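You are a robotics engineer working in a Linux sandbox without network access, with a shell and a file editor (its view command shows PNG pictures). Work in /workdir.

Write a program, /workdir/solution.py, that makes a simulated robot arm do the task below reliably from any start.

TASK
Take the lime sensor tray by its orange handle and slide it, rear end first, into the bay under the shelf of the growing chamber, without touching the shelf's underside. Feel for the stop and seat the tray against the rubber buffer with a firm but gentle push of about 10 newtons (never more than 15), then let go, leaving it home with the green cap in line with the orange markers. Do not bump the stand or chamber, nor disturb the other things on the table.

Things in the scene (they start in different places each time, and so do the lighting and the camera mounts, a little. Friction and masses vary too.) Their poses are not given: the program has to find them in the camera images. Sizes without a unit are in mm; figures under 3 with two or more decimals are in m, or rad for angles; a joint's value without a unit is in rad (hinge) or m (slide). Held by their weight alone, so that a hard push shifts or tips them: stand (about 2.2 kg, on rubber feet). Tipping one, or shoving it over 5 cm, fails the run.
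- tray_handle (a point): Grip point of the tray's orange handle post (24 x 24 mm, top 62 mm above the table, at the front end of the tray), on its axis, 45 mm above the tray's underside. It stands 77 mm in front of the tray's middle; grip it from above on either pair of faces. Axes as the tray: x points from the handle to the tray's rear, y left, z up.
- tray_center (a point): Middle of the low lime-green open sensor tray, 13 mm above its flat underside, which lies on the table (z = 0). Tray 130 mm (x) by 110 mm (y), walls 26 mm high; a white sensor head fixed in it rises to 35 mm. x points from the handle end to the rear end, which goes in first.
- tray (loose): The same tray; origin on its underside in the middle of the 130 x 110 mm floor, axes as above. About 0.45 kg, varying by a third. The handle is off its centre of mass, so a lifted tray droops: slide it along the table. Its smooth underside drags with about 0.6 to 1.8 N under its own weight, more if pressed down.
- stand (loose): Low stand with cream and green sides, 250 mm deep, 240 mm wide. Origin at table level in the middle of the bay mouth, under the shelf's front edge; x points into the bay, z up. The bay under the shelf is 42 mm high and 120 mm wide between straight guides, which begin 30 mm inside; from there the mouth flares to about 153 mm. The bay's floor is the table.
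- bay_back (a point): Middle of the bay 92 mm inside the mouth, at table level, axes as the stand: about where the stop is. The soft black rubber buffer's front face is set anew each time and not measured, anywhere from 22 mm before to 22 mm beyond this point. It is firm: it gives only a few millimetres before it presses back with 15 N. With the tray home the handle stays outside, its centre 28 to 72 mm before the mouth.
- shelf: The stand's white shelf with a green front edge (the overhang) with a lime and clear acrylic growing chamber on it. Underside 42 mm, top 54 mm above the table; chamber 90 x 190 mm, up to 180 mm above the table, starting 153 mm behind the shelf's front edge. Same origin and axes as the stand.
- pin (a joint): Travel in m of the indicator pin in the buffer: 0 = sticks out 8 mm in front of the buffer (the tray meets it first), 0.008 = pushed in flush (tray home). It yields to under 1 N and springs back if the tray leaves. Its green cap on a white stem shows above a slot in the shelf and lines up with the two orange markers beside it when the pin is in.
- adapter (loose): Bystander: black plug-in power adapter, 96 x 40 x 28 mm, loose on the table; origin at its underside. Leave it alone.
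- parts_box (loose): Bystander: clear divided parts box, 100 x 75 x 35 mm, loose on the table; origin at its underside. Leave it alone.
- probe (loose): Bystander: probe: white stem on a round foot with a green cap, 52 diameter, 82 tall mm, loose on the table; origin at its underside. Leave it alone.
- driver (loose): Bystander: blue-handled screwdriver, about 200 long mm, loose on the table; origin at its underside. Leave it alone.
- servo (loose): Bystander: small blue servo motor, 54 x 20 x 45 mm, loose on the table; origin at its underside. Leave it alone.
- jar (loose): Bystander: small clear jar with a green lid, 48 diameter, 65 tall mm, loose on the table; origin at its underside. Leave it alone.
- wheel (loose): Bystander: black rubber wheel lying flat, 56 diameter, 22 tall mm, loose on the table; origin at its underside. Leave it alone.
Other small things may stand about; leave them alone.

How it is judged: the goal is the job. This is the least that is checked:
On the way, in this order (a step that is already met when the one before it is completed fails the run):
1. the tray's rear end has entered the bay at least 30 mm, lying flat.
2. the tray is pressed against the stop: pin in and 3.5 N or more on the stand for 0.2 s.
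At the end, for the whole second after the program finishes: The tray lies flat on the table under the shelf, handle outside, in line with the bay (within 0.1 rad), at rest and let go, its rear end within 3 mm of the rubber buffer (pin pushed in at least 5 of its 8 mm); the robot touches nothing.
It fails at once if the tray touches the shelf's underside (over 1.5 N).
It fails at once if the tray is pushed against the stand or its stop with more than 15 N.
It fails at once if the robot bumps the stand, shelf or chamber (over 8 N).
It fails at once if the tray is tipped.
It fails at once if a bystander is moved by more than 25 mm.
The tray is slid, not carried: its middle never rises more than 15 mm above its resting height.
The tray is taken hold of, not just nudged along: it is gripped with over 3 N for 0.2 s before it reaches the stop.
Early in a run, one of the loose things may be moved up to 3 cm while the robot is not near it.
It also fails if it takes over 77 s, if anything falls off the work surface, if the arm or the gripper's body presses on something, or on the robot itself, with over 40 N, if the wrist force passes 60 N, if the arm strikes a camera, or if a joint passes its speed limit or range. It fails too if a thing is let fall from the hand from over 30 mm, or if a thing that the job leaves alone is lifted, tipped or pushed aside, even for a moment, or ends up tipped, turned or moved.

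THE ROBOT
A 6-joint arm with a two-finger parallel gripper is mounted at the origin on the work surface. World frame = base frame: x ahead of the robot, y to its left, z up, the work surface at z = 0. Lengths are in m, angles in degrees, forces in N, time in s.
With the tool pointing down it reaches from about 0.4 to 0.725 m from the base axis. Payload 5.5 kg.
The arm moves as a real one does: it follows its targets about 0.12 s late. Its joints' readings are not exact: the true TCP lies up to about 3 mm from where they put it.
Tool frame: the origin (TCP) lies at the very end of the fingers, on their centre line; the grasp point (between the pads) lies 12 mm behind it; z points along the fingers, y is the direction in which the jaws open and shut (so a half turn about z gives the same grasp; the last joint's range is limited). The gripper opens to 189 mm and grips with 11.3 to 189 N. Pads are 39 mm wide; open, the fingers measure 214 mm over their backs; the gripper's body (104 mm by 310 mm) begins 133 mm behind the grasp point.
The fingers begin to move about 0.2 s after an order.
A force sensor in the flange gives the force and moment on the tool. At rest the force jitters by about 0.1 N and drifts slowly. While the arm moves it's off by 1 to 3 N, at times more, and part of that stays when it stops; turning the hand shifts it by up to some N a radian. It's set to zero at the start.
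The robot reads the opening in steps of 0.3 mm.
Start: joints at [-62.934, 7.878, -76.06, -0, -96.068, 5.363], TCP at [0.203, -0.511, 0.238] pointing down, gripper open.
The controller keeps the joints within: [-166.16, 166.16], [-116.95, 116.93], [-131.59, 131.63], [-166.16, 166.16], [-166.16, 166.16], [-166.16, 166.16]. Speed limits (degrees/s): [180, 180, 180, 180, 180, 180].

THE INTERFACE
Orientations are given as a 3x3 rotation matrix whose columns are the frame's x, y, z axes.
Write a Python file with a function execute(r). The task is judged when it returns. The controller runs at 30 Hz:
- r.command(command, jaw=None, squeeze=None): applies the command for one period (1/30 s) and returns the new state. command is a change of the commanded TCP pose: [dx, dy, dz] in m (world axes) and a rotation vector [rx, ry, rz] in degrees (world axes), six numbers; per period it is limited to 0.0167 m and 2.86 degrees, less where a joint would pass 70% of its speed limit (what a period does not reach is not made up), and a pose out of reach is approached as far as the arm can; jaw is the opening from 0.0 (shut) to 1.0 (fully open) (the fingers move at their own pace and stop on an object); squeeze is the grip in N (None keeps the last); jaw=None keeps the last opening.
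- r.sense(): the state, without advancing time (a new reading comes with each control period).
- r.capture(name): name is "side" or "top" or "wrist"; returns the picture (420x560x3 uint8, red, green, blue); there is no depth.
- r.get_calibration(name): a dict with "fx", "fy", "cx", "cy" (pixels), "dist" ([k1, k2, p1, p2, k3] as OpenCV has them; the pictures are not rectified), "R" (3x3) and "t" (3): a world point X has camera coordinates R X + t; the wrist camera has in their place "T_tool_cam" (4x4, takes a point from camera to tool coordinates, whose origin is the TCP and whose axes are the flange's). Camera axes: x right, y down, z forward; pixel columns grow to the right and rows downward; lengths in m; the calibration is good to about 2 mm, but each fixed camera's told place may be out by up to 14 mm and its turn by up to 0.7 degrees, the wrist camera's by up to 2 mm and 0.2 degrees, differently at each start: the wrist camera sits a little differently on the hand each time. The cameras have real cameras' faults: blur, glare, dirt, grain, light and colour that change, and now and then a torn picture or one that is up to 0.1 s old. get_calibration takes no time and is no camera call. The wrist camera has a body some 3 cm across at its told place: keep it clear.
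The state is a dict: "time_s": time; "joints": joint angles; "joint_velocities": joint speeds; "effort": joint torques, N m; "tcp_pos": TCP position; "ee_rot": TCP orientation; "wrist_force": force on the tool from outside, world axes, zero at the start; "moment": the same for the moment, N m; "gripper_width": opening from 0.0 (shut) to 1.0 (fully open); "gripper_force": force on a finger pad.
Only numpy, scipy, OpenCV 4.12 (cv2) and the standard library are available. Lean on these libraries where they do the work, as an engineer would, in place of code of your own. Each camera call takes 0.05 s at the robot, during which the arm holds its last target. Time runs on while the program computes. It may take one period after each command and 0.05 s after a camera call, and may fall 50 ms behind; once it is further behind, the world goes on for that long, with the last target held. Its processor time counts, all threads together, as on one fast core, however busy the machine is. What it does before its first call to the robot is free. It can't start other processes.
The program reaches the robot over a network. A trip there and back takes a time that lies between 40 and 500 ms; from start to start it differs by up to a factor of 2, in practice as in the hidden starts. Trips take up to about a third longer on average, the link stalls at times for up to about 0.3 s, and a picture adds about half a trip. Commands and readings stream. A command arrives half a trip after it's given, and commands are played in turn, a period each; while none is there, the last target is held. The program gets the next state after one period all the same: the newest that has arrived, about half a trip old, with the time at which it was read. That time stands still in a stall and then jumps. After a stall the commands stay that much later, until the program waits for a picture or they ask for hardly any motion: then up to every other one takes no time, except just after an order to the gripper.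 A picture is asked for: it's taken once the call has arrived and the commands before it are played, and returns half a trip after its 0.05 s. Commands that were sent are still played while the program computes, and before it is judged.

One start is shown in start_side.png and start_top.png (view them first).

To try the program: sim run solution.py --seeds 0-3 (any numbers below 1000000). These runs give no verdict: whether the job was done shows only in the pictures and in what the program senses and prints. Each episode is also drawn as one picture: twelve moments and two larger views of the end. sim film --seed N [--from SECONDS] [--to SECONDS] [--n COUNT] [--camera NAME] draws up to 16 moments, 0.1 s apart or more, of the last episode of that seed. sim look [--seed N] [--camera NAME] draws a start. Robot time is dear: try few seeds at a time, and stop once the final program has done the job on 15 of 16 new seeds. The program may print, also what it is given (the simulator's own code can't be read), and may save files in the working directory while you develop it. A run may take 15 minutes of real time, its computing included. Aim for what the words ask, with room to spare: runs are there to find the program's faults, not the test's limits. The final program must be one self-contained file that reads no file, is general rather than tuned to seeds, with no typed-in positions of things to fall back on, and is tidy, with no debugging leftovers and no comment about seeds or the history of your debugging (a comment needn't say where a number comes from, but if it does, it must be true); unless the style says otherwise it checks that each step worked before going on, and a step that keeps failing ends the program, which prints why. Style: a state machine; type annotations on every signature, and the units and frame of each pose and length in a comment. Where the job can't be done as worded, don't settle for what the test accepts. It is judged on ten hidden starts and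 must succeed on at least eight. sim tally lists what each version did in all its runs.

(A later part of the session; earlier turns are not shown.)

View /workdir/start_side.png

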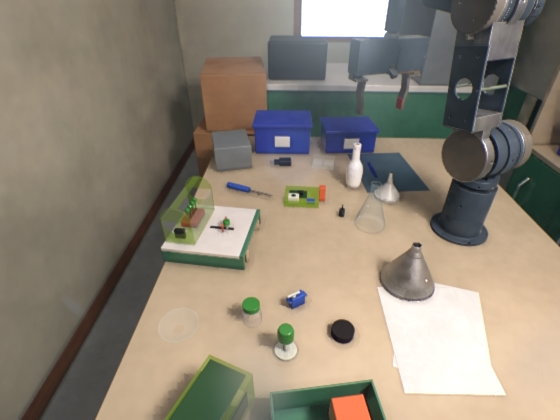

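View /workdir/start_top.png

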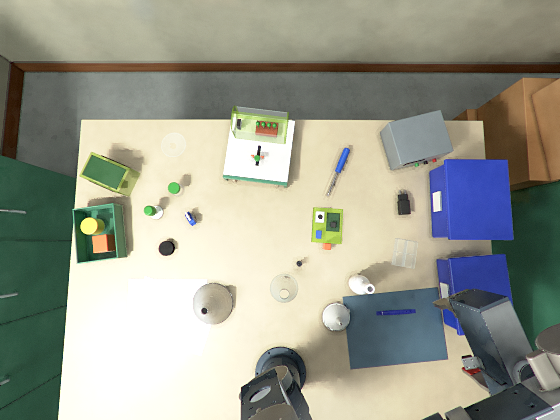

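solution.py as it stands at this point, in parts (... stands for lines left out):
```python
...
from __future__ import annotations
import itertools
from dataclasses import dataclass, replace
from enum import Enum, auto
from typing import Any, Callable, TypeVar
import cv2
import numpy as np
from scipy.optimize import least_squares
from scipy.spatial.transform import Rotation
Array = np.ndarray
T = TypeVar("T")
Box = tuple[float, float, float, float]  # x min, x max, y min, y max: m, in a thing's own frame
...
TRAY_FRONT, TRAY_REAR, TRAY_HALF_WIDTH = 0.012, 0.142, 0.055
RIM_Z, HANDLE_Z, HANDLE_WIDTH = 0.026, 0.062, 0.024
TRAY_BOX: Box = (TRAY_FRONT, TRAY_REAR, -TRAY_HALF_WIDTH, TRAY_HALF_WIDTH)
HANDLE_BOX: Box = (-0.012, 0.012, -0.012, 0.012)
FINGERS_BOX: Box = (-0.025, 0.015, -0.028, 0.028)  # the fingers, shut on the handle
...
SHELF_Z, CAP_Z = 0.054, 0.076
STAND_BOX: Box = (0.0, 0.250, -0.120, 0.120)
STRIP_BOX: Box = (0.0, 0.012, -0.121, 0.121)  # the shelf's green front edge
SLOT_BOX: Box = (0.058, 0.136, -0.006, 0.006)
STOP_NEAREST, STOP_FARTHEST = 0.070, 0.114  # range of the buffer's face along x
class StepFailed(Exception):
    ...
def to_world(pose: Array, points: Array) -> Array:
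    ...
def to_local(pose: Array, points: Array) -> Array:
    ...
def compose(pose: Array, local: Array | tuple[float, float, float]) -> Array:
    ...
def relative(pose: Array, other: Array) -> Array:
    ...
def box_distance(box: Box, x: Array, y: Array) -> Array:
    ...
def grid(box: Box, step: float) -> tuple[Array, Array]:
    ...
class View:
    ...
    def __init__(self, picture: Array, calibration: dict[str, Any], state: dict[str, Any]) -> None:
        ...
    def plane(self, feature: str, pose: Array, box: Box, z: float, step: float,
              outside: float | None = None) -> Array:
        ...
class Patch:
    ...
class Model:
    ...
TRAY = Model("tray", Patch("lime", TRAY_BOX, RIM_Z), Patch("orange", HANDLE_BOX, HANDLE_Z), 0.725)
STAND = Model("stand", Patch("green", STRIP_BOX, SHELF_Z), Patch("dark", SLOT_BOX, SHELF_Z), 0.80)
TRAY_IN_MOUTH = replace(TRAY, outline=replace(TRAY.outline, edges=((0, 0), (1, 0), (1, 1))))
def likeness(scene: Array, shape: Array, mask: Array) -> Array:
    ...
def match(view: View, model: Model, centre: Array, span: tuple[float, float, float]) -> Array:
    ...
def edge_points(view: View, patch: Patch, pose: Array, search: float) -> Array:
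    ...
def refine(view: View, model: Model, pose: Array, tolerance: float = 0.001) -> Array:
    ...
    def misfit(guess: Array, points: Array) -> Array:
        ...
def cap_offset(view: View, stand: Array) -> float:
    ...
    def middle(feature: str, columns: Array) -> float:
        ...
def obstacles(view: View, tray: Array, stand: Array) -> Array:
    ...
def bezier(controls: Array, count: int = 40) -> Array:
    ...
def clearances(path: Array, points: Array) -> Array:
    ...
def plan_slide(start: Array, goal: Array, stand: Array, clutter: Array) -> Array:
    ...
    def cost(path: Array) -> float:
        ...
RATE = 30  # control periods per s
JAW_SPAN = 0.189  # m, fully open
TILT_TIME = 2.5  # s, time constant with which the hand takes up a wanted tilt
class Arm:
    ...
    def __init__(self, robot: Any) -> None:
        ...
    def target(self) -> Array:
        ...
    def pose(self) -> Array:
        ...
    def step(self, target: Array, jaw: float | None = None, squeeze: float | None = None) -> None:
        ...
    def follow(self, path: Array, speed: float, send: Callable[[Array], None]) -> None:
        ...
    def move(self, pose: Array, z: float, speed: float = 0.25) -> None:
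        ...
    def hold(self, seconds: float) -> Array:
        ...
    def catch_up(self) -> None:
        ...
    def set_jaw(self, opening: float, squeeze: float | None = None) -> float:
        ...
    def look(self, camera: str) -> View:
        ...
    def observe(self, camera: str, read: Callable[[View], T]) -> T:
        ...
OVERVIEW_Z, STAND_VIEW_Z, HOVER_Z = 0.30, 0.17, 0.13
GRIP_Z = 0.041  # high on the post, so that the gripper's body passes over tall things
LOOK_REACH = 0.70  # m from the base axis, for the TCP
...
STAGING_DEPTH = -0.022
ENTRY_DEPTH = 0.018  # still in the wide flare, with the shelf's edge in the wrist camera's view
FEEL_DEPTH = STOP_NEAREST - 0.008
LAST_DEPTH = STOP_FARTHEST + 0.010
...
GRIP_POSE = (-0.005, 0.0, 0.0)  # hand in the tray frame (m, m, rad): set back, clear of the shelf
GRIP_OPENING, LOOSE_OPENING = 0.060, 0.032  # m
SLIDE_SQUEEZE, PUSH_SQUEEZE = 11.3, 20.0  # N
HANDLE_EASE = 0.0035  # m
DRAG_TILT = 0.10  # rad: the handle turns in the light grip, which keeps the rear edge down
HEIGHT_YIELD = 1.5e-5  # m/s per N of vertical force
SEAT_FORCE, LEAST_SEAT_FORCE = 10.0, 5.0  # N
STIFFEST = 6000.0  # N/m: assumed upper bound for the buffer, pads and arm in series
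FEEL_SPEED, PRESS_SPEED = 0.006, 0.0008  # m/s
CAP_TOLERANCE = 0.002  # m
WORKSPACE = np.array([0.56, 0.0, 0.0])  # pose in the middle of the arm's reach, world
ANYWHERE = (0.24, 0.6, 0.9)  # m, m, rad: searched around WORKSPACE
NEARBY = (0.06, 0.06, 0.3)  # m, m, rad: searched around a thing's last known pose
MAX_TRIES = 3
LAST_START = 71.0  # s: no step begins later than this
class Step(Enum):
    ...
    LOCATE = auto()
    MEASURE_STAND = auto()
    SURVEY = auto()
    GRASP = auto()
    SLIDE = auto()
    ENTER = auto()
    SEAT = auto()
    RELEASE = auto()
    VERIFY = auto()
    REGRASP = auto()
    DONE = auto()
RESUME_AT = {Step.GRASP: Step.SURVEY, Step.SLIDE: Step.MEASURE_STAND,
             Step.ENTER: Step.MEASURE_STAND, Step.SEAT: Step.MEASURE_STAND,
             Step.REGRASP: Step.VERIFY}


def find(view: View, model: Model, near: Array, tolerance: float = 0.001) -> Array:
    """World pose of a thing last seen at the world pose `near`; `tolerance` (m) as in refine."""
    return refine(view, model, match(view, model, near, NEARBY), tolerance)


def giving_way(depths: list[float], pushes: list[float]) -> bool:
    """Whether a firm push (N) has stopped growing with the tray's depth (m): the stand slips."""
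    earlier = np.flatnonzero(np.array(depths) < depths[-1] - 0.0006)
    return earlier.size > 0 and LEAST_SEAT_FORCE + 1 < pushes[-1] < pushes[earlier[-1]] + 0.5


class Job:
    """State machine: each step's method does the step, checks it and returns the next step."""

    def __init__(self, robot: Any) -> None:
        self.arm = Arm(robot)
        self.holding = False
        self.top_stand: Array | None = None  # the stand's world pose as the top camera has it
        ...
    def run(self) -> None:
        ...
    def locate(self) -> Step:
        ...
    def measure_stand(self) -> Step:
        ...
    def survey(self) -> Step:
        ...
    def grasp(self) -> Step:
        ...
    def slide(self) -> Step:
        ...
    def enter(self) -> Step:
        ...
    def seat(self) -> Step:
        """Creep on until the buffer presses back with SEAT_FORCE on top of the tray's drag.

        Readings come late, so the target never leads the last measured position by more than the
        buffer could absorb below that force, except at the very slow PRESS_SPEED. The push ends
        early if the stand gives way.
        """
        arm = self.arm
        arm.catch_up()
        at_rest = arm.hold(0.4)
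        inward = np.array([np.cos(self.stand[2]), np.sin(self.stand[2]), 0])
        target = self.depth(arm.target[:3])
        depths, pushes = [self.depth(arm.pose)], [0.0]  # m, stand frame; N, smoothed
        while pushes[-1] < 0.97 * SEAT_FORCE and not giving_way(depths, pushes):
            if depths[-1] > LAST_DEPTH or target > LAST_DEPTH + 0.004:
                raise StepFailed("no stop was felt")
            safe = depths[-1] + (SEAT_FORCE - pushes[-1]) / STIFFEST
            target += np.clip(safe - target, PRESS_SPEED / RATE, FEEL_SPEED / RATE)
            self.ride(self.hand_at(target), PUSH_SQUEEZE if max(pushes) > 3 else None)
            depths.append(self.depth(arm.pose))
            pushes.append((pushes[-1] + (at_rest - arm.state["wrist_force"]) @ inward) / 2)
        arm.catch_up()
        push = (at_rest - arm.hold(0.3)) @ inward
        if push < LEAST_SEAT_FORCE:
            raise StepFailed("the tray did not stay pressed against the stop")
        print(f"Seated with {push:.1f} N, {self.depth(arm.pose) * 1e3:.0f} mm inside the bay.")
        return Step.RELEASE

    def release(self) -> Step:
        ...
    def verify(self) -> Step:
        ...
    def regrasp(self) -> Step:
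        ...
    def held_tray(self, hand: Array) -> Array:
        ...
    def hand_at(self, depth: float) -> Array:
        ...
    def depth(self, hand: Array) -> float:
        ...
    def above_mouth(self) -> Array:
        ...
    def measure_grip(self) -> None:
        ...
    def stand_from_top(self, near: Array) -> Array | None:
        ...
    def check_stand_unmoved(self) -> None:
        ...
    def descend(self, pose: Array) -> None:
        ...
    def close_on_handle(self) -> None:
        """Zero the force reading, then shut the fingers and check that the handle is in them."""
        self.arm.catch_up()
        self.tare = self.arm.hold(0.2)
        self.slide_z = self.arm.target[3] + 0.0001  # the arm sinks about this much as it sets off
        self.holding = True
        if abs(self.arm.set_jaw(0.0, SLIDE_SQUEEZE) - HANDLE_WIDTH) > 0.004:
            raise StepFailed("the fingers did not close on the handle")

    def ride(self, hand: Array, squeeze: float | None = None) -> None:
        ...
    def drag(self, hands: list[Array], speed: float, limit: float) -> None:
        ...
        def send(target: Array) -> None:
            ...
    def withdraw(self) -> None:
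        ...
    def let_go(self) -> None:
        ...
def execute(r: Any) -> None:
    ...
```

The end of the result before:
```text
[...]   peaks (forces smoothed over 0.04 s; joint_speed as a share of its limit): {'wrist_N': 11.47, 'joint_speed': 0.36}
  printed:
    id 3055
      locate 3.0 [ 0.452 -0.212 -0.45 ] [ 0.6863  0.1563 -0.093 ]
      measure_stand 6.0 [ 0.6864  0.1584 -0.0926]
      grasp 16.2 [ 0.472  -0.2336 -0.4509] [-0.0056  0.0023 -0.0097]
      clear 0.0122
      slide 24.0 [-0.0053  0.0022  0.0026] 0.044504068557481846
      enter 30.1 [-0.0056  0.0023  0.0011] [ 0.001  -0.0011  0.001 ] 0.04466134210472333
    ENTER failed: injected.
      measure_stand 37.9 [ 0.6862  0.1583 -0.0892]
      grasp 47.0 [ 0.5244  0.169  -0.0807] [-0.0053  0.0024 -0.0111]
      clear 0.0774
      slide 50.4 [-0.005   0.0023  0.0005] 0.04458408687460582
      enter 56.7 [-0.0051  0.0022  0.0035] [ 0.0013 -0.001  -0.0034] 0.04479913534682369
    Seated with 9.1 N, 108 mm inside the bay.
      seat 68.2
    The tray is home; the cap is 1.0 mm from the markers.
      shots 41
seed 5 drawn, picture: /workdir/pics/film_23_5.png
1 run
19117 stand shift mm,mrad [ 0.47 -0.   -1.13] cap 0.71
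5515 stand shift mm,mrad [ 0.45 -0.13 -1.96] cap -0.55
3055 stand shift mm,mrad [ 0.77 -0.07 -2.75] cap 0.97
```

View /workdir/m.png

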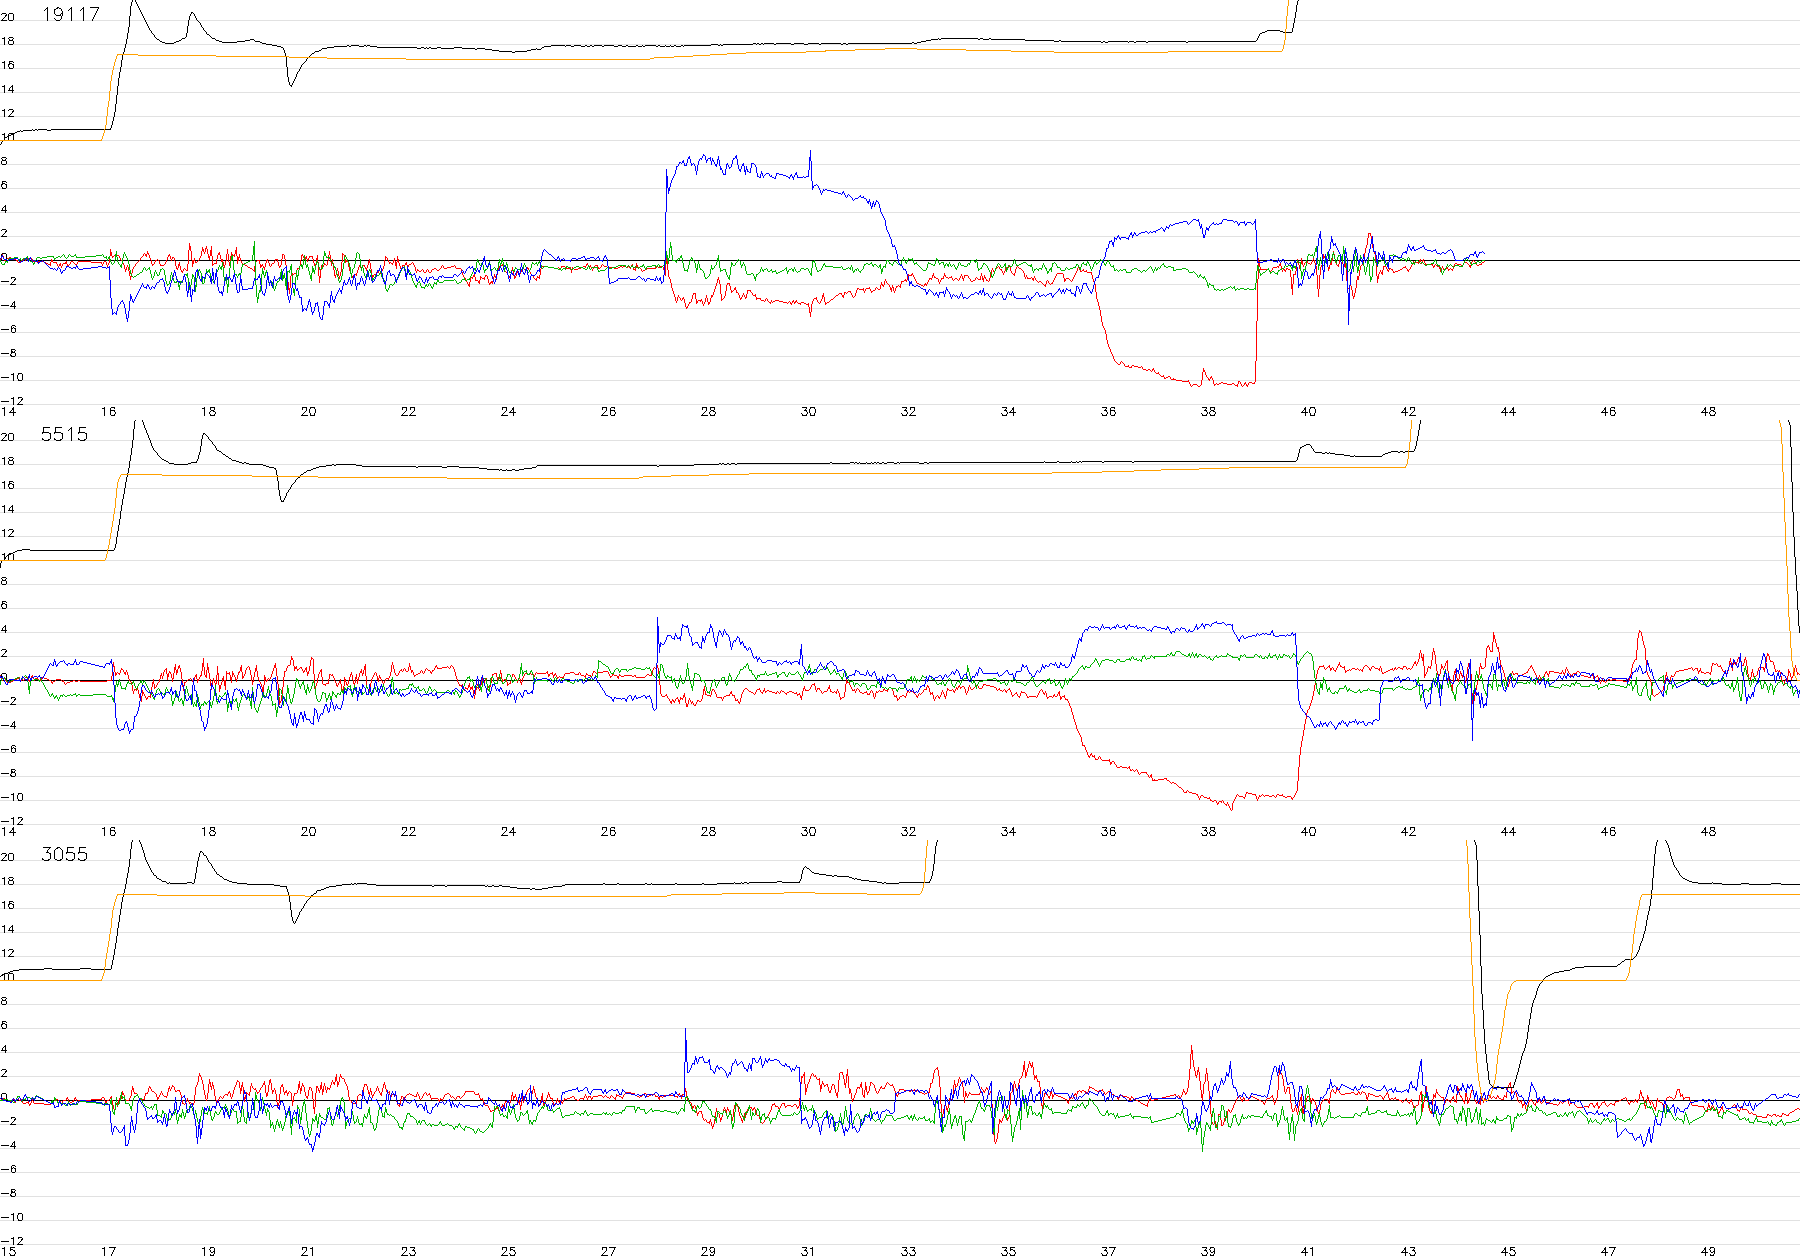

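```bash
cd /workdir; python3 - <<'E'
s=open('solution.py').read()
def rep(a,b):
    global s
    assert s.count(a)==1,a
    s=s.replace(a,b)
a=s.index("def giving_way");b=s.index("class Job:")
s=s[:a]+'''class Probe:
    """The push on the stop, from the force against the tray (N) along its way in (m of depth)."""

    def __init__(self, depth: float, force: float) -> None:
        self.depths, self.forces = np.array([depth]), np.array([force])
        self.drag = force

    def add(self, depth: float, force: float) -> None:
        """Record a reading. The drag is what was felt farther back than the buffer can give."""
        self.depths = np.append(self.depths, depth)
        self.forces = np.append(self.forces, (self.forces[-1] + force) / 2)
        free = self.forces[self.depths < depth - 0.005]
        if free.size >= 10:
            self.drag = np.median(free[-30:])

    @property
    def push(self) -> float:
        """The present force on the stop (N)."""
        return self.forces[-1] - self.drag

    @property
    def giving_way(self) -> bool:
        """Whether a firm push has stopped growing with depth, as it does when the stand slips."""
        earlier = self.forces[self.depths < self.depths[-1] - 0.0006]
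        return (self.push > LEAST_SEAT_FORCE + 1 and earlier.size > 0
                and self.forces[-1] < earlier[-1] + 0.5)


'''+s[b:]
a=s.index("        at_rest = arm.hold(0.4)");b=s.index("        if push < LEAST_SEAT_FORCE")
s=s[:a]+'''        outward = -np.array([np.cos(self.stand[2]), np.sin(self.stand[2]), 0])
        probe = Probe(self.depth(arm.pose), arm.hold(0.4) @ outward)
        target, squeeze = self.depth(arm.target[:3]), SLIDE_SQUEEZE
        while probe.push < 0.97 * SEAT_FORCE and not probe.giving_way:
            depth = self.depth(arm.pose)
            if depth > LAST_DEPTH or target > LAST_DEPTH + 0.004:
                raise StepFailed("no stop was felt")
            if probe.push > 3:
                squeeze = PUSH_SQUEEZE
            safe = depth + (SEAT_FORCE - probe.push) / STIFFEST
            target += np.clip(safe - target, PRESS_SPEED / RATE, FEEL_SPEED / RATE)
            self.ride(self.hand_at(target), squeeze)
            probe.add(self.depth(arm.pose), arm.state["wrist_force"] @ outward)
        arm.catch_up()
        push = arm.hold(0.3) @ outward - probe.drag
'''+s[b:]
rep("            self.ride(self.hand_at(target), squeeze)\n","            self.ride(self.hand_at(target), PUSH_SQUEEZE if probe.push > 3 else None)\n")
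rep("""            if probe.push > 3:
                squeeze = PUSH_SQUEEZE
""","")
rep("target, squeeze = self.depth(arm.target[:3]), SLIDE_SQUEEZE","target = self.depth(arm.target[:3])")
rep("self.arm.target[3] + 0.0001  # the arm sinks about this much as it sets off","self.arm.target[3] + 0.00015  # the arm sinks a little as it sets off")
open('solution.py','w').write(s)
E
cat solution.py; awk 'length>100' solution.py
```

```text
"""Slide the sensor tray into the bay under the growing chamber and seat it on the buffer.

Units are m, rad, N and s unless a comment says otherwise. The world frame is the robot's base
frame (z up, table at z = 0). A "pose" is [x, y, yaw] in the world frame. The tray's pose has its
origin on the handle's axis and x towards the rear end; the stand's pose has its origin in the
middle of the bay mouth and x into the bay; the hand's pose is that of the TCP, pointing down,
with the jaws opening along y.
"""
from __future__ import annotations

import itertools
from dataclasses import dataclass, replace
from enum import Enum, auto
from typing import Any, Callable, TypeVar

import cv2
import numpy as np
from scipy.optimize import least_squares
from scipy.spatial.transform import Rotation

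Array = np.ndarray
T = TypeVar("T")
Box = tuple[float, float, float, float]  # x min, x max, y min, y max: m, in a thing's own frame

# Tray: m, tray frame.
TRAY_FRONT, TRAY_REAR, TRAY_HALF_WIDTH = 0.012, 0.142, 0.055
RIM_Z, HANDLE_Z, HANDLE_WIDTH = 0.026, 0.062, 0.024
TRAY_BOX: Box = (TRAY_FRONT, TRAY_REAR, -TRAY_HALF_WIDTH, TRAY_HALF_WIDTH)
HANDLE_BOX: Box = (-0.012, 0.012, -0.012, 0.012)
FINGERS_BOX: Box = (-0.025, 0.015, -0.028, 0.028)  # the fingers, shut on the handle

# Stand: m, stand frame.
SHELF_Z, CAP_Z = 0.054, 0.076
STAND_BOX: Box = (0.0, 0.250, -0.120, 0.120)
STRIP_BOX: Box = (0.0, 0.012, -0.121, 0.121)  # the shelf's green front edge
SLOT_BOX: Box = (0.058, 0.136, -0.006, 0.006)
STOP_NEAREST, STOP_FARTHEST = 0.070, 0.114  # range of the buffer's face along x


class StepFailed(Exception):
    """A step did not work; the message says why."""


# ---------------------------------------------------------------- plane geometry

def to_world(pose: Array, points: Array) -> Array:
    """Points (..., 2), m, from the frame of `pose` to the world frame."""
    c, s = np.cos(pose[2]), np.sin(pose[2])
    return np.asarray(points) @ np.array([[c, s], [-s, c]]) + pose[:2]


def to_local(pose: Array, points: Array) -> Array:
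    """Points (..., 2), m, from the world frame to the frame of `pose`."""
    c, s = np.cos(pose[2]), np.sin(pose[2])
    return (np.asarray(points) - pose[:2]) @ np.array([[c, -s], [s, c]])


def compose(pose: Array, local: Array | tuple[float, float, float]) -> Array:
    """World pose of `local` (m, m, rad), which is given in the frame of `pose`."""
    return np.r_[to_world(pose, local[:2]), pose[2] + local[2]]


def relative(pose: Array, other: Array) -> Array:
    """The world pose `other` in the frame of `pose` (m, m, rad)."""
    return np.r_[to_local(pose, other[:2]), other[2] - pose[2]]


def box_distance(box: Box, x: Array, y: Array) -> Array:
    """Signed distance (m, negative inside) from `box` to points given in the box's frame."""
    dx = np.maximum(box[0] - x, x - box[1])
    dy = np.maximum(box[2] - y, y - box[3])
    return np.hypot(np.maximum(dx, 0), np.maximum(dy, 0)) + np.minimum(np.maximum(dx, dy), 0)


def grid(box: Box, step: float) -> tuple[Array, Array]:
    """x and y (m, the box's frame) of a raster over `box`; rows run along x, columns along y."""
    xs = box[0] + step * np.arange(round((box[1] - box[0]) / step) + 1)
    ys = box[2] + step * np.arange(round((box[3] - box[2]) / step) + 1)
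    return tuple(np.meshgrid(xs, ys, indexing="ij"))


# ---------------------------------------------------------------- vision

class View:
    """One undistorted picture, as colour features that can be laid onto any level plane."""

    def __init__(self, picture: Array, calibration: dict[str, Any], state: dict[str, Any]) -> None:
        k = np.array([[calibration["fx"], 0, calibration["cx"]],
                      [0, calibration["fy"], calibration["cy"]], [0, 0, 1]])
        if "T_tool_cam" in calibration:
            tool = np.eye(4)
            tool[:3, :3], tool[:3, 3] = state["ee_rot"], state["tcp_pos"]
            extrinsic = np.linalg.inv(tool @ calibration["T_tool_cam"])[:3]
        else:
            extrinsic = np.c_[calibration["R"], calibration["t"]]
        self.projection = k @ extrinsic  # world point (m) to pixel
        maps = cv2.initUndistortRectifyMap(k, np.asarray(calibration["dist"]), None, k,
                                           picture.shape[1::-1], cv2.CV_16SC2)
        rgb = cv2.remap(cv2.medianBlur(picture, 3), *maps, cv2.INTER_LINEAR,
                        borderMode=cv2.BORDER_REPLICATE).astype(np.float32) + 8
        red, green, blue = cv2.split(rgb)
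        total = red + green + blue
        self.features = {"lime": (green - blue) / total, "green": (green - red) / total,
                         "orange": (red - green) / total, "dark": -np.log(total)}

    def plane(self, feature: str, pose: Array, box: Box, z: float, step: float,
              outside: float | None = None) -> Array:
        """`feature` on grid(box, step) in the frame of `pose`, at world height `z` (m).

        What lies outside the picture is filled with `outside`, or else with the nearest pixel.
        """
        c, s = np.cos(pose[2]) * step, np.sin(pose[2]) * step
        x, y = to_world(pose, (box[0], box[2]))
        homography = self.projection @ np.array([[-s, c, x], [c, s, y], [0, 0, z], [0, 0, 1]])
        size = (round((box[3] - box[2]) / step) + 1, round((box[1] - box[0]) / step) + 1)
        border = cv2.BORDER_REPLICATE if outside is None else cv2.BORDER_CONSTANT
        return cv2.warpPerspective(self.features[feature], homography, size,
                                   flags=cv2.INTER_LINEAR | cv2.WARP_INVERSE_MAP,
                                   borderMode=border, borderValue=outside or 0.0)


@dataclass(frozen=True)
class Patch:
    """A level rectangle that stands out from its surroundings by one colour feature."""
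    feature: str
    box: Box  # m, the thing's frame
    z: float  # m above the table
    edges: tuple[tuple[int, int], ...] = ((0, 0), (0, 1), (1, 0), (1, 1))  # visible: (axis, side)


@dataclass(frozen=True)
class Model:
    """What a thing looks like: its outline gives its pose, its mark tells it from look-alikes."""
    name: str
    outline: Patch
    mark: Patch
    farthest: float  # m from the base axis: with its origin beyond this the job is out of reach


TRAY = Model("tray", Patch("lime", TRAY_BOX, RIM_Z), Patch("orange", HANDLE_BOX, HANDLE_Z), 0.725)
STAND = Model("stand", Patch("green", STRIP_BOX, SHELF_Z), Patch("dark", SLOT_BOX, SHELF_Z), 0.80)
TRAY_IN_MOUTH = replace(TRAY, outline=replace(TRAY.outline, edges=((0, 0), (1, 0), (1, 1))))


def likeness(scene: Array, shape: Array, mask: Array) -> Array:
    """Normalised correlation of `shape` with `scene` within `mask`, zero where negative."""
    weights = (mask / mask.sum()).astype(np.float32)
    shape = shape - (weights * shape).sum()
    template = (weights * shape / np.sqrt((weights * shape ** 2).sum())).astype(np.float32)
    product, mean, square = (cv2.matchTemplate(image, kernel, cv2.TM_CCORR) for image, kernel in
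                             ((scene, template), (scene, weights), (scene ** 2, weights)))
    return np.maximum(product, 0) / np.sqrt(np.maximum(square - mean ** 2, 0) + 0.01 ** 2)


def match(view: View, model: Model, centre: Array, span: tuple[float, float, float]) -> Array:
    """Rough world pose by template matching, within +-`span` (m, m, rad) of the pose `centre`."""
    step, rim = 0.004, 0.020  # m: raster step, and surroundings included in a template
    yaws = np.linspace(-span[2], span[2], 2 * int(np.ceil(span[2] / 0.08)) + 1)
    places = np.stack(grid((-span[0], span[0], -span[1], span[1]), step), axis=-1)
    within_reach = np.linalg.norm(to_world(centre, places), axis=-1) < model.farthest
    scores = np.tile(within_reach.astype(np.float32), (len(yaws), 1, 1))
    for patch in (model.outline, model.mark):
        corner = np.hypot(*np.abs(np.reshape(patch.box, (2, 2))).max(axis=1))
        radius = step * np.ceil((corner + rim) / step)
        x, y = span[0] + radius, span[1] + radius
        scene = view.plane(patch.feature, centre, (-x, x, -y, y), patch.z, step)
        window = np.stack(grid((-radius, radius, -radius, radius), step), axis=-1)
        for score, yaw in zip(scores, yaws):
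            local = to_local(np.array([0, 0, yaw]), window)
            distance = box_distance(patch.box, local[..., 0], local[..., 1])
            score *= likeness(scene, np.clip(0.5 - distance / step, 0, 1), distance < rim)
    k, i, j = np.unravel_index(scores.argmax(), scores.shape)
    if scores[k, i, j] < 0.15:
        raise StepFailed(f"the {model.name} was not found")
    return compose(centre, (*places[i, j], yaws[k]))


def edge_points(view: View, patch: Patch, pose: Array, search: float) -> Array:
    """Points on the patch's edges, sought within `search` (m) of where `pose` puts them.

    Rows are x, y (m, world), the axis the edge faces along (0 or 1) and its side (0 or 1).
    """
    step, chunk = 0.0005, 8  # m per sample; samples averaged along an edge
    found = []
    for axis, side in patch.edges:
        box = np.reshape(patch.box, (2, 2)).copy()
        box[axis] = box[axis, side] + np.array([-search, search])
        box[1 - axis] += (0.002, -0.002)
        band = view.plane(patch.feature, pose, tuple(box.ravel()), patch.z, step, np.nan)
        band = band if axis == 0 else band.T
        count = band.shape[1] // chunk
        profiles = band[:, :count * chunk].reshape(-1, count, chunk).mean(axis=2)
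        slopes = np.gradient(cv2.GaussianBlur(profiles, (1, 7), 1.5), axis=0) * (1 - 2 * side)
        for n, slope in enumerate(np.nan_to_num(slopes).T):
            peak = slope.argmax()
            if 0 < peak < len(slope) - 1 and slope[peak] > 0.001:
                before, at, after = slope[peak - 1:peak + 2]
                point = box[:, 0].copy()
                point[axis] += step * (peak + 0.5 * (before - after) / (before - 2 * at + after))
                point[1 - axis] += step * chunk * (n + 0.5)
                found.append([*to_world(pose, point), axis, side])
    return np.array(found).reshape(-1, 4)


def refine(view: View, model: Model, pose: Array, tolerance: float = 0.001) -> Array:
    """World pose fitted to the outline's edges, which must agree with it to `tolerance` (m)."""
    box = np.reshape(model.outline.box, (2, 2))

    def misfit(guess: Array, points: Array) -> Array:
        """Distances from the edges, in tolerances, and then two weak priors.

        `guess` is a pose, the edges' spread by blur (m) and the relative error of scale.
        """
        axis, side = points[:, 2].astype(int), points[:, 3].astype(int)
        across = to_local(guess, points[:, :2])[np.arange(len(points)), axis]
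        swell = (guess[3] + guess[4] * (box[axis, 1] - box[axis, 0]) / 2) * (2 * side - 1)
        return np.r_[across - box[axis, side] - swell, guess[3], 0.03 * guess[4]] / tolerance

    for search in (0.009, 0.005, 0.004):
        points = edge_points(view, model.outline, pose, search)
        if len(points) < 50:
            raise StepFailed(f"the {model.name}'s outline is not visible")
        fit = least_squares(misfit, np.r_[pose, 0, 0], args=(points,), loss="soft_l1", f_scale=0.3,
                            x_scale=(1e-3, 1e-3, 1e-2, 1e-3, 1e-2))
        pose = fit.x[:3]
    agreeing = points[np.abs(fit.fun[:-2]) < 1]
    sides_seen = set(agreeing[agreeing[:, 2] == 1, 3])
    size_error = abs(fit.x[3] + fit.x[4] * box[1, 1])
    if len(agreeing) < 0.7 * len(points) or len(sides_seen) < 2 or size_error > 3 * tolerance:
        raise StepFailed(f"what was seen does not have the {model.name}'s outline")
    return pose


def cap_offset(view: View, stand: Array) -> float:
    """How far (m along the stand's x) the green cap stands in front of the orange markers."""
    step = 0.0005  # m
    box = (0.045, 0.145, -0.025, 0.025)  # m, stand frame
    x, y = grid(box, step)

    def middle(feature: str, columns: Array) -> float:
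        """Centroid (m along x) of the feature's peak within the given columns."""
        profile = view.plane(feature, stand, box, CAP_Z, step)[:, columns].mean(axis=1)
        profile -= np.median(profile)
        if profile.max() < 0.025:
            raise StepFailed("the cap or its markers are not visible")
        weight = np.maximum(profile - 0.4 * profile.max(), 0)
        return float(weight @ x[:, 0] / weight.sum())

    return middle("orange", np.abs(y[0]) > 0.014) - middle("green", np.abs(y[0]) < 0.006)


def obstacles(view: View, tray: Array, stand: Array) -> Array:
    """Points (n, 2; m, world) where a wrist picture with open jaws shows an edge on the table."""
    step, cell = 0.002, 0.008  # m: raster step, and spacing of the points returned
    smooth = cv2.GaussianBlur(view.features["dark"], (0, 0), 0.8)
    contrast = cv2.morphologyEx(smooth, cv2.MORPH_GRADIENT, np.ones((5, 5), np.uint8))
    contrast[355:], contrast[220:, :130], contrast[220:, 395:] = 0, 0, 0  # the hand itself, pixels
    view.features["contrast"] = contrast
    low = np.minimum(tray[:2], stand[:2]) - 0.2
    high = np.maximum(tray[:2], stand[:2]) + 0.2
    box = (low[0], high[0], low[1], high[1])
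    seen = view.plane("contrast", np.zeros(3), box, 0.005, step, 0.0) > 0.4
    points = np.stack(grid(box, step), axis=-1)[seen]
    points = np.unique(np.round(points / cell), axis=0) * cell
    in_tray, in_stand = to_local(tray, points).T, to_local(stand, points).T
    known = ((box_distance(TRAY_BOX, *in_tray) < 0.014) | (box_distance(STAND_BOX, *in_stand) < 0.03)
             | (box_distance(HANDLE_BOX, *in_tray) < 0.03))
    return points[~known]

# ---------------------------------------------------------------- planning

def bezier(controls: Array, count: int = 40) -> Array:
    """`count` poses along the cubic Bezier curve of four control poses (m, m, rad; world)."""
    t = np.linspace(0, 1, count)[:, None]
    return np.hstack([(1 - t) ** 3, 3 * t * (1 - t) ** 2, 3 * t ** 2 * (1 - t), t ** 3]) @ controls


def clearances(path: Array, points: Array) -> Array:
    """Least distance (m) of each world point from the tray and fingers as they follow `path`."""
    offset = points[None] - path[:, None, :2]
    c, s = np.cos(path[:, 2:]), np.sin(path[:, 2:])
    x, y = c * offset[..., 0] + s * offset[..., 1], c * offset[..., 1] - s * offset[..., 0]
    return np.minimum(box_distance(TRAY_BOX, x, y), box_distance(FINGERS_BOX, x, y)).min(axis=0)


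def plan_slide(start: Array, goal: Array, stand: Array, clutter: Array) -> Array:
    """Tray poses (world) from `start` to `goal`, keeping best clear of the stand and `clutter`."""
    wanted = 0.030  # m: clearance beyond which a thing no longer matters
    raster = np.stack(grid(STAND_BOX, 0.005), axis=-1)
    walls = to_world(stand, np.vstack([raster[0], raster[:, 0], raster[:, -1]]))
    travel = goal - start
    back = np.array([-np.cos(goal[2]), -np.sin(goal[2]), 0])
    turn = np.array([0, 0, 1])
    paths = [bezier(np.array([start, start + ahead * travel + first * back + twist * turn,
< truncated lines 295-437 >
...  # N
STIFFEST = 6000.0  # N/m: assumed upper bound for the buffer, pads and arm in series
FEEL_SPEED, PRESS_SPEED = 0.006, 0.0008  # m/s
CAP_TOLERANCE = 0.002  # m

WORKSPACE = np.array([0.56, 0.0, 0.0])  # pose in the middle of the arm's reach, world
ANYWHERE = (0.24, 0.6, 0.9)  # m, m, rad: searched around WORKSPACE
NEARBY = (0.06, 0.06, 0.3)  # m, m, rad: searched around a thing's last known pose
MAX_TRIES = 3
LAST_START = 71.0  # s: no step begins later than this


class Step(Enum):
    """The states of the job."""
    LOCATE = auto()
    MEASURE_STAND = auto()
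    SURVEY = auto()
    GRASP = auto()
    SLIDE = auto()
    ENTER = auto()
    SEAT = auto()
    RELEASE = auto()
    VERIFY = auto()
    REGRASP = auto()
    DONE = auto()


# Where the job resumes after a step has failed; the steps not listed are simply repeated.
RESUME_AT = {Step.GRASP: Step.SURVEY, Step.SLIDE: Step.MEASURE_STAND,
             Step.ENTER: Step.MEASURE_STAND, Step.SEAT: Step.MEASURE_STAND,
             Step.REGRASP: Step.VERIFY}


def find(view: View, model: Model, near: Array, tolerance: float = 0.001) -> Array:
    """World pose of a thing last seen at the world pose `near`; `tolerance` (m) as in refine."""
    return refine(view, model, match(view, model, near, NEARBY), tolerance)


class Probe:
    """The push on the stop, from the force against the tray (N) along its way in (m of depth)."""

    def __init__(self, depth: float, force: float) -> None:
        self.depths, self.forces = np.array([depth]), np.array([force])
        self.drag = force

    def add(self, depth: float, force: float) -> None:
        """Record a reading. The drag is what was felt farther back than the buffer can give."""
        self.depths = np.append(self.depths, depth)
        self.forces = np.append(self.forces, (self.forces[-1] + force) / 2)
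        free = self.forces[self.depths < depth - 0.005]
        if free.size >= 10:
            self.drag = np.median(free[-30:])

    @property
    def push(self) -> float:
        """The present force on the stop (N)."""
        return self.forces[-1] - self.drag

    @property
    def giving_way(self) -> bool:
        """Whether a firm push has stopped growing with depth, as it does when the stand slips."""
        earlier = self.forces[self.depths < self.depths[-1] - 0.0006]
        return (self.push > LEAST_SEAT_FORCE + 1 and earlier.size > 0
                and self.forces[-1] < earlier[-1] + 0.5)


class Job:
    """State machine: each step's method does the step, checks it and returns the next step."""

    def __init__(self, robot: Any) -> None:
        self.arm = Arm(robot)
        self.holding = False
        self.top_stand: Array | None = None  # the stand's world pose as the top camera has it
        self.tray: Array  # world pose
        self.stand: Array  # world pose
        self.overview: View  # the table between them
        self.clutter: Array  # (n, 2), m, world
        self.grip: Array  # the hand's pose in the tray frame
        self.slide_z: float  # m, commanded TCP height while the tray is held
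        self.tare: Array  # N, world: force reading with the hand free
        self.released_at: Array  # the hand's world pose when it let go of the seated tray
        self.shortfall: float  # m by which the cap is short of the markers

    def run(self) -> None:
        """Go through the steps until the job is done or one of them keeps failing."""
        step = Step.LOCATE
        tries = dict.fromkeys(Step, 0)
        while step is not Step.DONE:
            tries[step] += 1
            if tries[step] > MAX_TRIES or self.arm.state["time_s"] > LAST_START:
                why = "it keeps failing" if tries[step] > MAX_TRIES else "time has run out"
                print(f"Stopped before {step.name}: {why}.")
                self.let_go()
                return
            try:
                step = getattr(self, step.name.lower())()
            except StepFailed as failure:
                print(f"{step.name} failed: {failure}.")
                if step in (Step.ENTER, Step.SEAT):
                    self.withdraw()
                self.let_go()
                step = RESUME_AT.get(step, step)
        print(f"The tray is home; the cap is {abs(self.shortfall) * 1e3:.1f} mm from the markers.")

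    # ------------------------------------------------------------ steps

    def locate(self) -> Step:
        """Find the tray and the stand roughly with the top camera."""
        self.tray, rough = self.arm.observe("top", lambda view: (
            match(view, TRAY, WORKSPACE, ANYWHERE), match(view, STAND, WORKSPACE, ANYWHERE)))
        self.arm.move(np.r_[self.tray[:2], 0], OVERVIEW_Z)
        self.top_stand = self.stand_from_top(rough)
        self.stand = rough if self.top_stand is None else self.top_stand
        return Step.MEASURE_STAND

    def measure_stand(self) -> Step:
        """Measure the stand's pose from close by."""
        self.arm.move(self.above_mouth(), STAND_VIEW_Z)
        self.stand = self.arm.observe("wrist", lambda view: find(view, STAND, self.stand))
        return Step.SURVEY

    def survey(self) -> Step:
        """Picture the table between the tray and the stand, and find the tray in that picture."""
        self.arm.move(np.r_[0.75 * self.tray[:2] + 0.25 * self.stand[:2], 0], OVERVIEW_Z)
        self.overview, self.tray = self.arm.observe(
            "wrist", lambda view: (view, match(view, TRAY, self.tray, NEARBY)))
        return Step.GRASP

    def grasp(self) -> Step:
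        """Measure the tray and what lies around it from close by, then take its handle."""
        self.arm.move(compose(self.tray, (-0.015, 0, 0)), HOVER_Z)
        close_up, self.tray = self.arm.observe(
            "wrist", lambda view: (view, find(view, TRAY, self.tray)))
        seen = [obstacles(view, self.tray, self.stand) for view in (self.overview, close_up)]
        self.clutter = np.unique(np.vstack(seen), axis=0)
        self.descend(compose(self.tray, GRIP_POSE))
        self.close_on_handle()
        self.measure_grip()
        return Step.SLIDE

    def slide(self) -> Step:
        """Slide the tray around the other things until it stands in line before the bay."""
        self.check_stand_unmoved()
        staging = compose(self.stand, (STAGING_DEPTH - TRAY_REAR, 0, 0))
        start = self.held_tray(self.arm.target[:3])
        path = plan_slide(start, staging, self.stand, self.clutter)
        self.slide_z += HANDLE_EASE
        self.arm.move(self.arm.target[:3], self.slide_z)
        self.arm.wanted_tilt = DRAG_TILT
        self.drag([compose(pose, self.grip) for pose in path[1:]], 0.07, 15.0)
        self.measure_grip()
        if np.hypot(*relative(staging, self.held_tray(self.arm.pose))[:2]) > 0.006:
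            raise StepFailed("the tray did not arrive before the bay")
        return Step.ENTER

    def enter(self) -> Step:
        """Put the rear end into the flare, let the tray lie flat, line it up and slide it in."""
        self.drag([self.hand_at(ENTRY_DEPTH)], 0.035, 15.0)
        self.arm.wanted_tilt = self.arm.tilt
        self.arm.set_jaw(LOOSE_OPENING)
        self.close_on_handle()
        self.stand, tray = self.arm.observe("wrist", lambda view: (
            refine(view, STAND, self.stand),
            refine(view, TRAY_IN_MOUTH, self.held_tray(self.arm.pose))))
        self.grip = relative(tray, self.arm.pose)
        self.drag([self.hand_at(ENTRY_DEPTH + 0.007), self.hand_at(FEEL_DEPTH)], 0.025, 8.0)
        return Step.SEAT

    def seat(self) -> Step:
        """Creep on until the buffer presses back with SEAT_FORCE on top of the tray's drag.

        Readings come late, so the target never leads the last measured position by more than the
        buffer could absorb below that force, except at the very slow PRESS_SPEED. The push ends
        early if the stand gives way.
        """
        arm = self.arm
        arm.catch_up()
        outward = -np.array([np.cos(self.stand[2]), np.sin(self.stand[2]), 0])
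        probe = Probe(self.depth(arm.pose), arm.hold(0.4) @ outward)
        target = self.depth(arm.target[:3])
        while probe.push < 0.97 * SEAT_FORCE and not probe.giving_way:
            depth = self.depth(arm.pose)
            if depth > LAST_DEPTH or target > LAST_DEPTH + 0.004:
                raise StepFailed("no stop was felt")
            safe = depth + (SEAT_FORCE - probe.push) / STIFFEST
            target += np.clip(safe - target, PRESS_SPEED / RATE, FEEL_SPEED / RATE)
            self.ride(self.hand_at(target), PUSH_SQUEEZE if probe.push > 3 else None)
            probe.add(self.depth(arm.pose), arm.state["wrist_force"] @ outward)
        arm.catch_up()
        push = arm.hold(0.3) @ outward - probe.drag
        if push < LEAST_SEAT_FORCE:
            raise StepFailed("the tray did not stay pressed against the stop")
        print(f"Seated with {push:.1f} N, {self.depth(arm.pose) * 1e3:.0f} mm inside the bay.")
        return Step.RELEASE

    def release(self) -> Step:
        """Let go of the seated tray."""
        self.released_at = self.arm.pose
        self.let_go()
        if self.holding:
            raise StepFailed("the fingers did not open")
        return Step.VERIFY

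    def verify(self) -> Step:
        """Look whether the cap is in line with the markers."""
        self.arm.move(self.above_mouth(), STAND_VIEW_Z)
        self.shortfall = self.arm.observe(
            "wrist", lambda view: cap_offset(view, find(view, STAND, self.stand)))
        if self.shortfall < CAP_TOLERANCE:
            return Step.DONE
        print(f"The cap is {self.shortfall * 1e3:.1f} mm short of the markers.")
        return Step.REGRASP

    def regrasp(self) -> Step:
        """Take the handle of a tray that is in the bay but not home."""
        pose = compose(self.released_at, (-self.shortfall - 0.003, 0, 0))
        run_up = compose(pose, (-0.010, 0, 0))  # so that no joint reverses once the tray is held
        self.arm.move(run_up, HOVER_Z)
        self.descend(run_up)
        self.arm.move(pose, GRIP_Z, 0.02)
        self.close_on_handle()
        return Step.SEAT

    # ------------------------------------------------------------ where things are

    def held_tray(self, hand: Array) -> Array:
        """World pose of the held tray when the hand has the world pose `hand`."""
        return compose(hand, relative(self.grip, np.zeros(3)))

    def hand_at(self, depth: float) -> Array:
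        """Hand pose (world) that puts the held tray on the bay's axis at `depth` (m)."""
        return compose(compose(self.stand, (depth - TRAY_REAR, 0, 0)), self.grip)

    def depth(self, hand: Array) -> float:
        """Depth (m, stand frame) of the held tray's rear end for the world hand pose `hand`."""
        return relative(self.stand, self.held_tray(hand))[0] + TRAY_REAR

    def above_mouth(self) -> Array:
        """Hand pose (world) from which the wrist camera sees the shelf's edge and the cap."""
        pose = compose(self.stand, (-0.012, 0, 0))
        pose[:2] *= min(1, LOOK_REACH / np.hypot(*pose[:2]))
        return pose

    def measure_grip(self) -> None:
        """Measure how the tray sits in the hand."""
        self.tray = self.arm.observe(
            "wrist", lambda view: refine(view, TRAY, self.held_tray(self.arm.pose)))
        self.grip = relative(self.tray, self.arm.pose)

    def stand_from_top(self, near: Array) -> Array | None:
        """The stand's world pose, sought around `near`, or None if the top camera cannot see it."""
        try:
            return self.arm.observe("top", lambda view: find(view, STAND, near, 0.003))
        except StepFailed:
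            return None

    def check_stand_unmoved(self) -> None:
        """Fail if the top camera shows that the stand was moved after it was measured."""
        before, self.top_stand = self.top_stand, None
        now = None if before is None else self.stand_from_top(before)
        if now is not None:
            shift = relative(before, now)
            if np.hypot(*shift[:2]) > 0.006 or abs(shift[2]) > 0.04:
                raise StepFailed("the stand has been moved")

    # ------------------------------------------------------------ handling the tray

    def descend(self, pose: Array) -> None:
        """From above, lower the fingers around the handle, to the world hand pose `pose`."""
        self.arm.set_jaw(GRIP_OPENING)
        self.arm.move(pose, HANDLE_Z + 0.02, 0.15)
        self.arm.move(pose, GRIP_Z - 0.005, 0.08)
        self.arm.move(pose, GRIP_Z, 0.02)  # end going up, so the joints reverse before the grip
        self.arm.hold(0.3)
        self.grip = np.array(GRIP_POSE)

    def close_on_handle(self) -> None:
        """Zero the force reading, then shut the fingers and check that the handle is in them."""
        self.arm.catch_up()
        self.tare = self.arm.hold(0.2)
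        self.slide_z = self.arm.target[3] + 0.00015  # the arm sinks a little as it sets off
        self.holding = True
        if abs(self.arm.set_jaw(0.0, SLIDE_SQUEEZE) - HANDLE_WIDTH) > 0.004:
            raise StepFailed("the fingers did not close on the handle")

    def ride(self, hand: Array, squeeze: float | None = None) -> None:
        """One period towards the world hand pose `hand`, leaving the tray's weight to the table."""
        self.slide_z += HEIGHT_YIELD * (self.arm.state["wrist_force"] - self.tare)[2] / RATE
        self.arm.step(np.r_[hand, self.slide_z], squeeze=squeeze)

    def drag(self, hands: list[Array], speed: float, limit: float) -> None:
        """Slide through the world hand poses `hands` at `speed` (m/s); fail beyond `limit` (N)."""
        def send(target: Array) -> None:
            """Send one target ([x, y, yaw, z], world) and check the sideways force."""
            self.ride(target[:3])
            if np.hypot(*(self.arm.state["wrist_force"] - self.tare)[:2]) > limit:
                raise StepFailed("the tray ran into something")

        poses = [self.arm.target[:3], *hands]
        self.arm.follow(np.array([[*pose, self.slide_z] for pose in poses]), speed, send)

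    def withdraw(self) -> None:
        """Pull the tray straight back out of the bay."""
        hand = self.arm.target[:3]
        self.drag([compose(hand, (STAGING_DEPTH - self.depth(hand), 0, 0))], 0.05, np.inf)

    def let_go(self) -> None:
        """If the tray is held: open the fingers and, once they are open, rise clear of it."""
        arm = self.arm
        if self.holding and arm.set_jaw(GRIP_OPENING) > LOOSE_OPENING:
            self.holding = False
            self.tray = self.held_tray(arm.pose)
            arm.move(compose(arm.target[:3], (-0.01, 0, 0)), HOVER_Z, 0.12)
            arm.wanted_tilt = 0.0
            arm.step(arm.target, JAW_SPAN)


def execute(r: Any) -> None:
    """Do the job with the robot `r`."""
    Job(r).run()
    known = ((box_distance(TRAY_BOX, *in_tray) < 0.014) | (box_distance(STAND_BOX, *in_stand) < 0.03)
```

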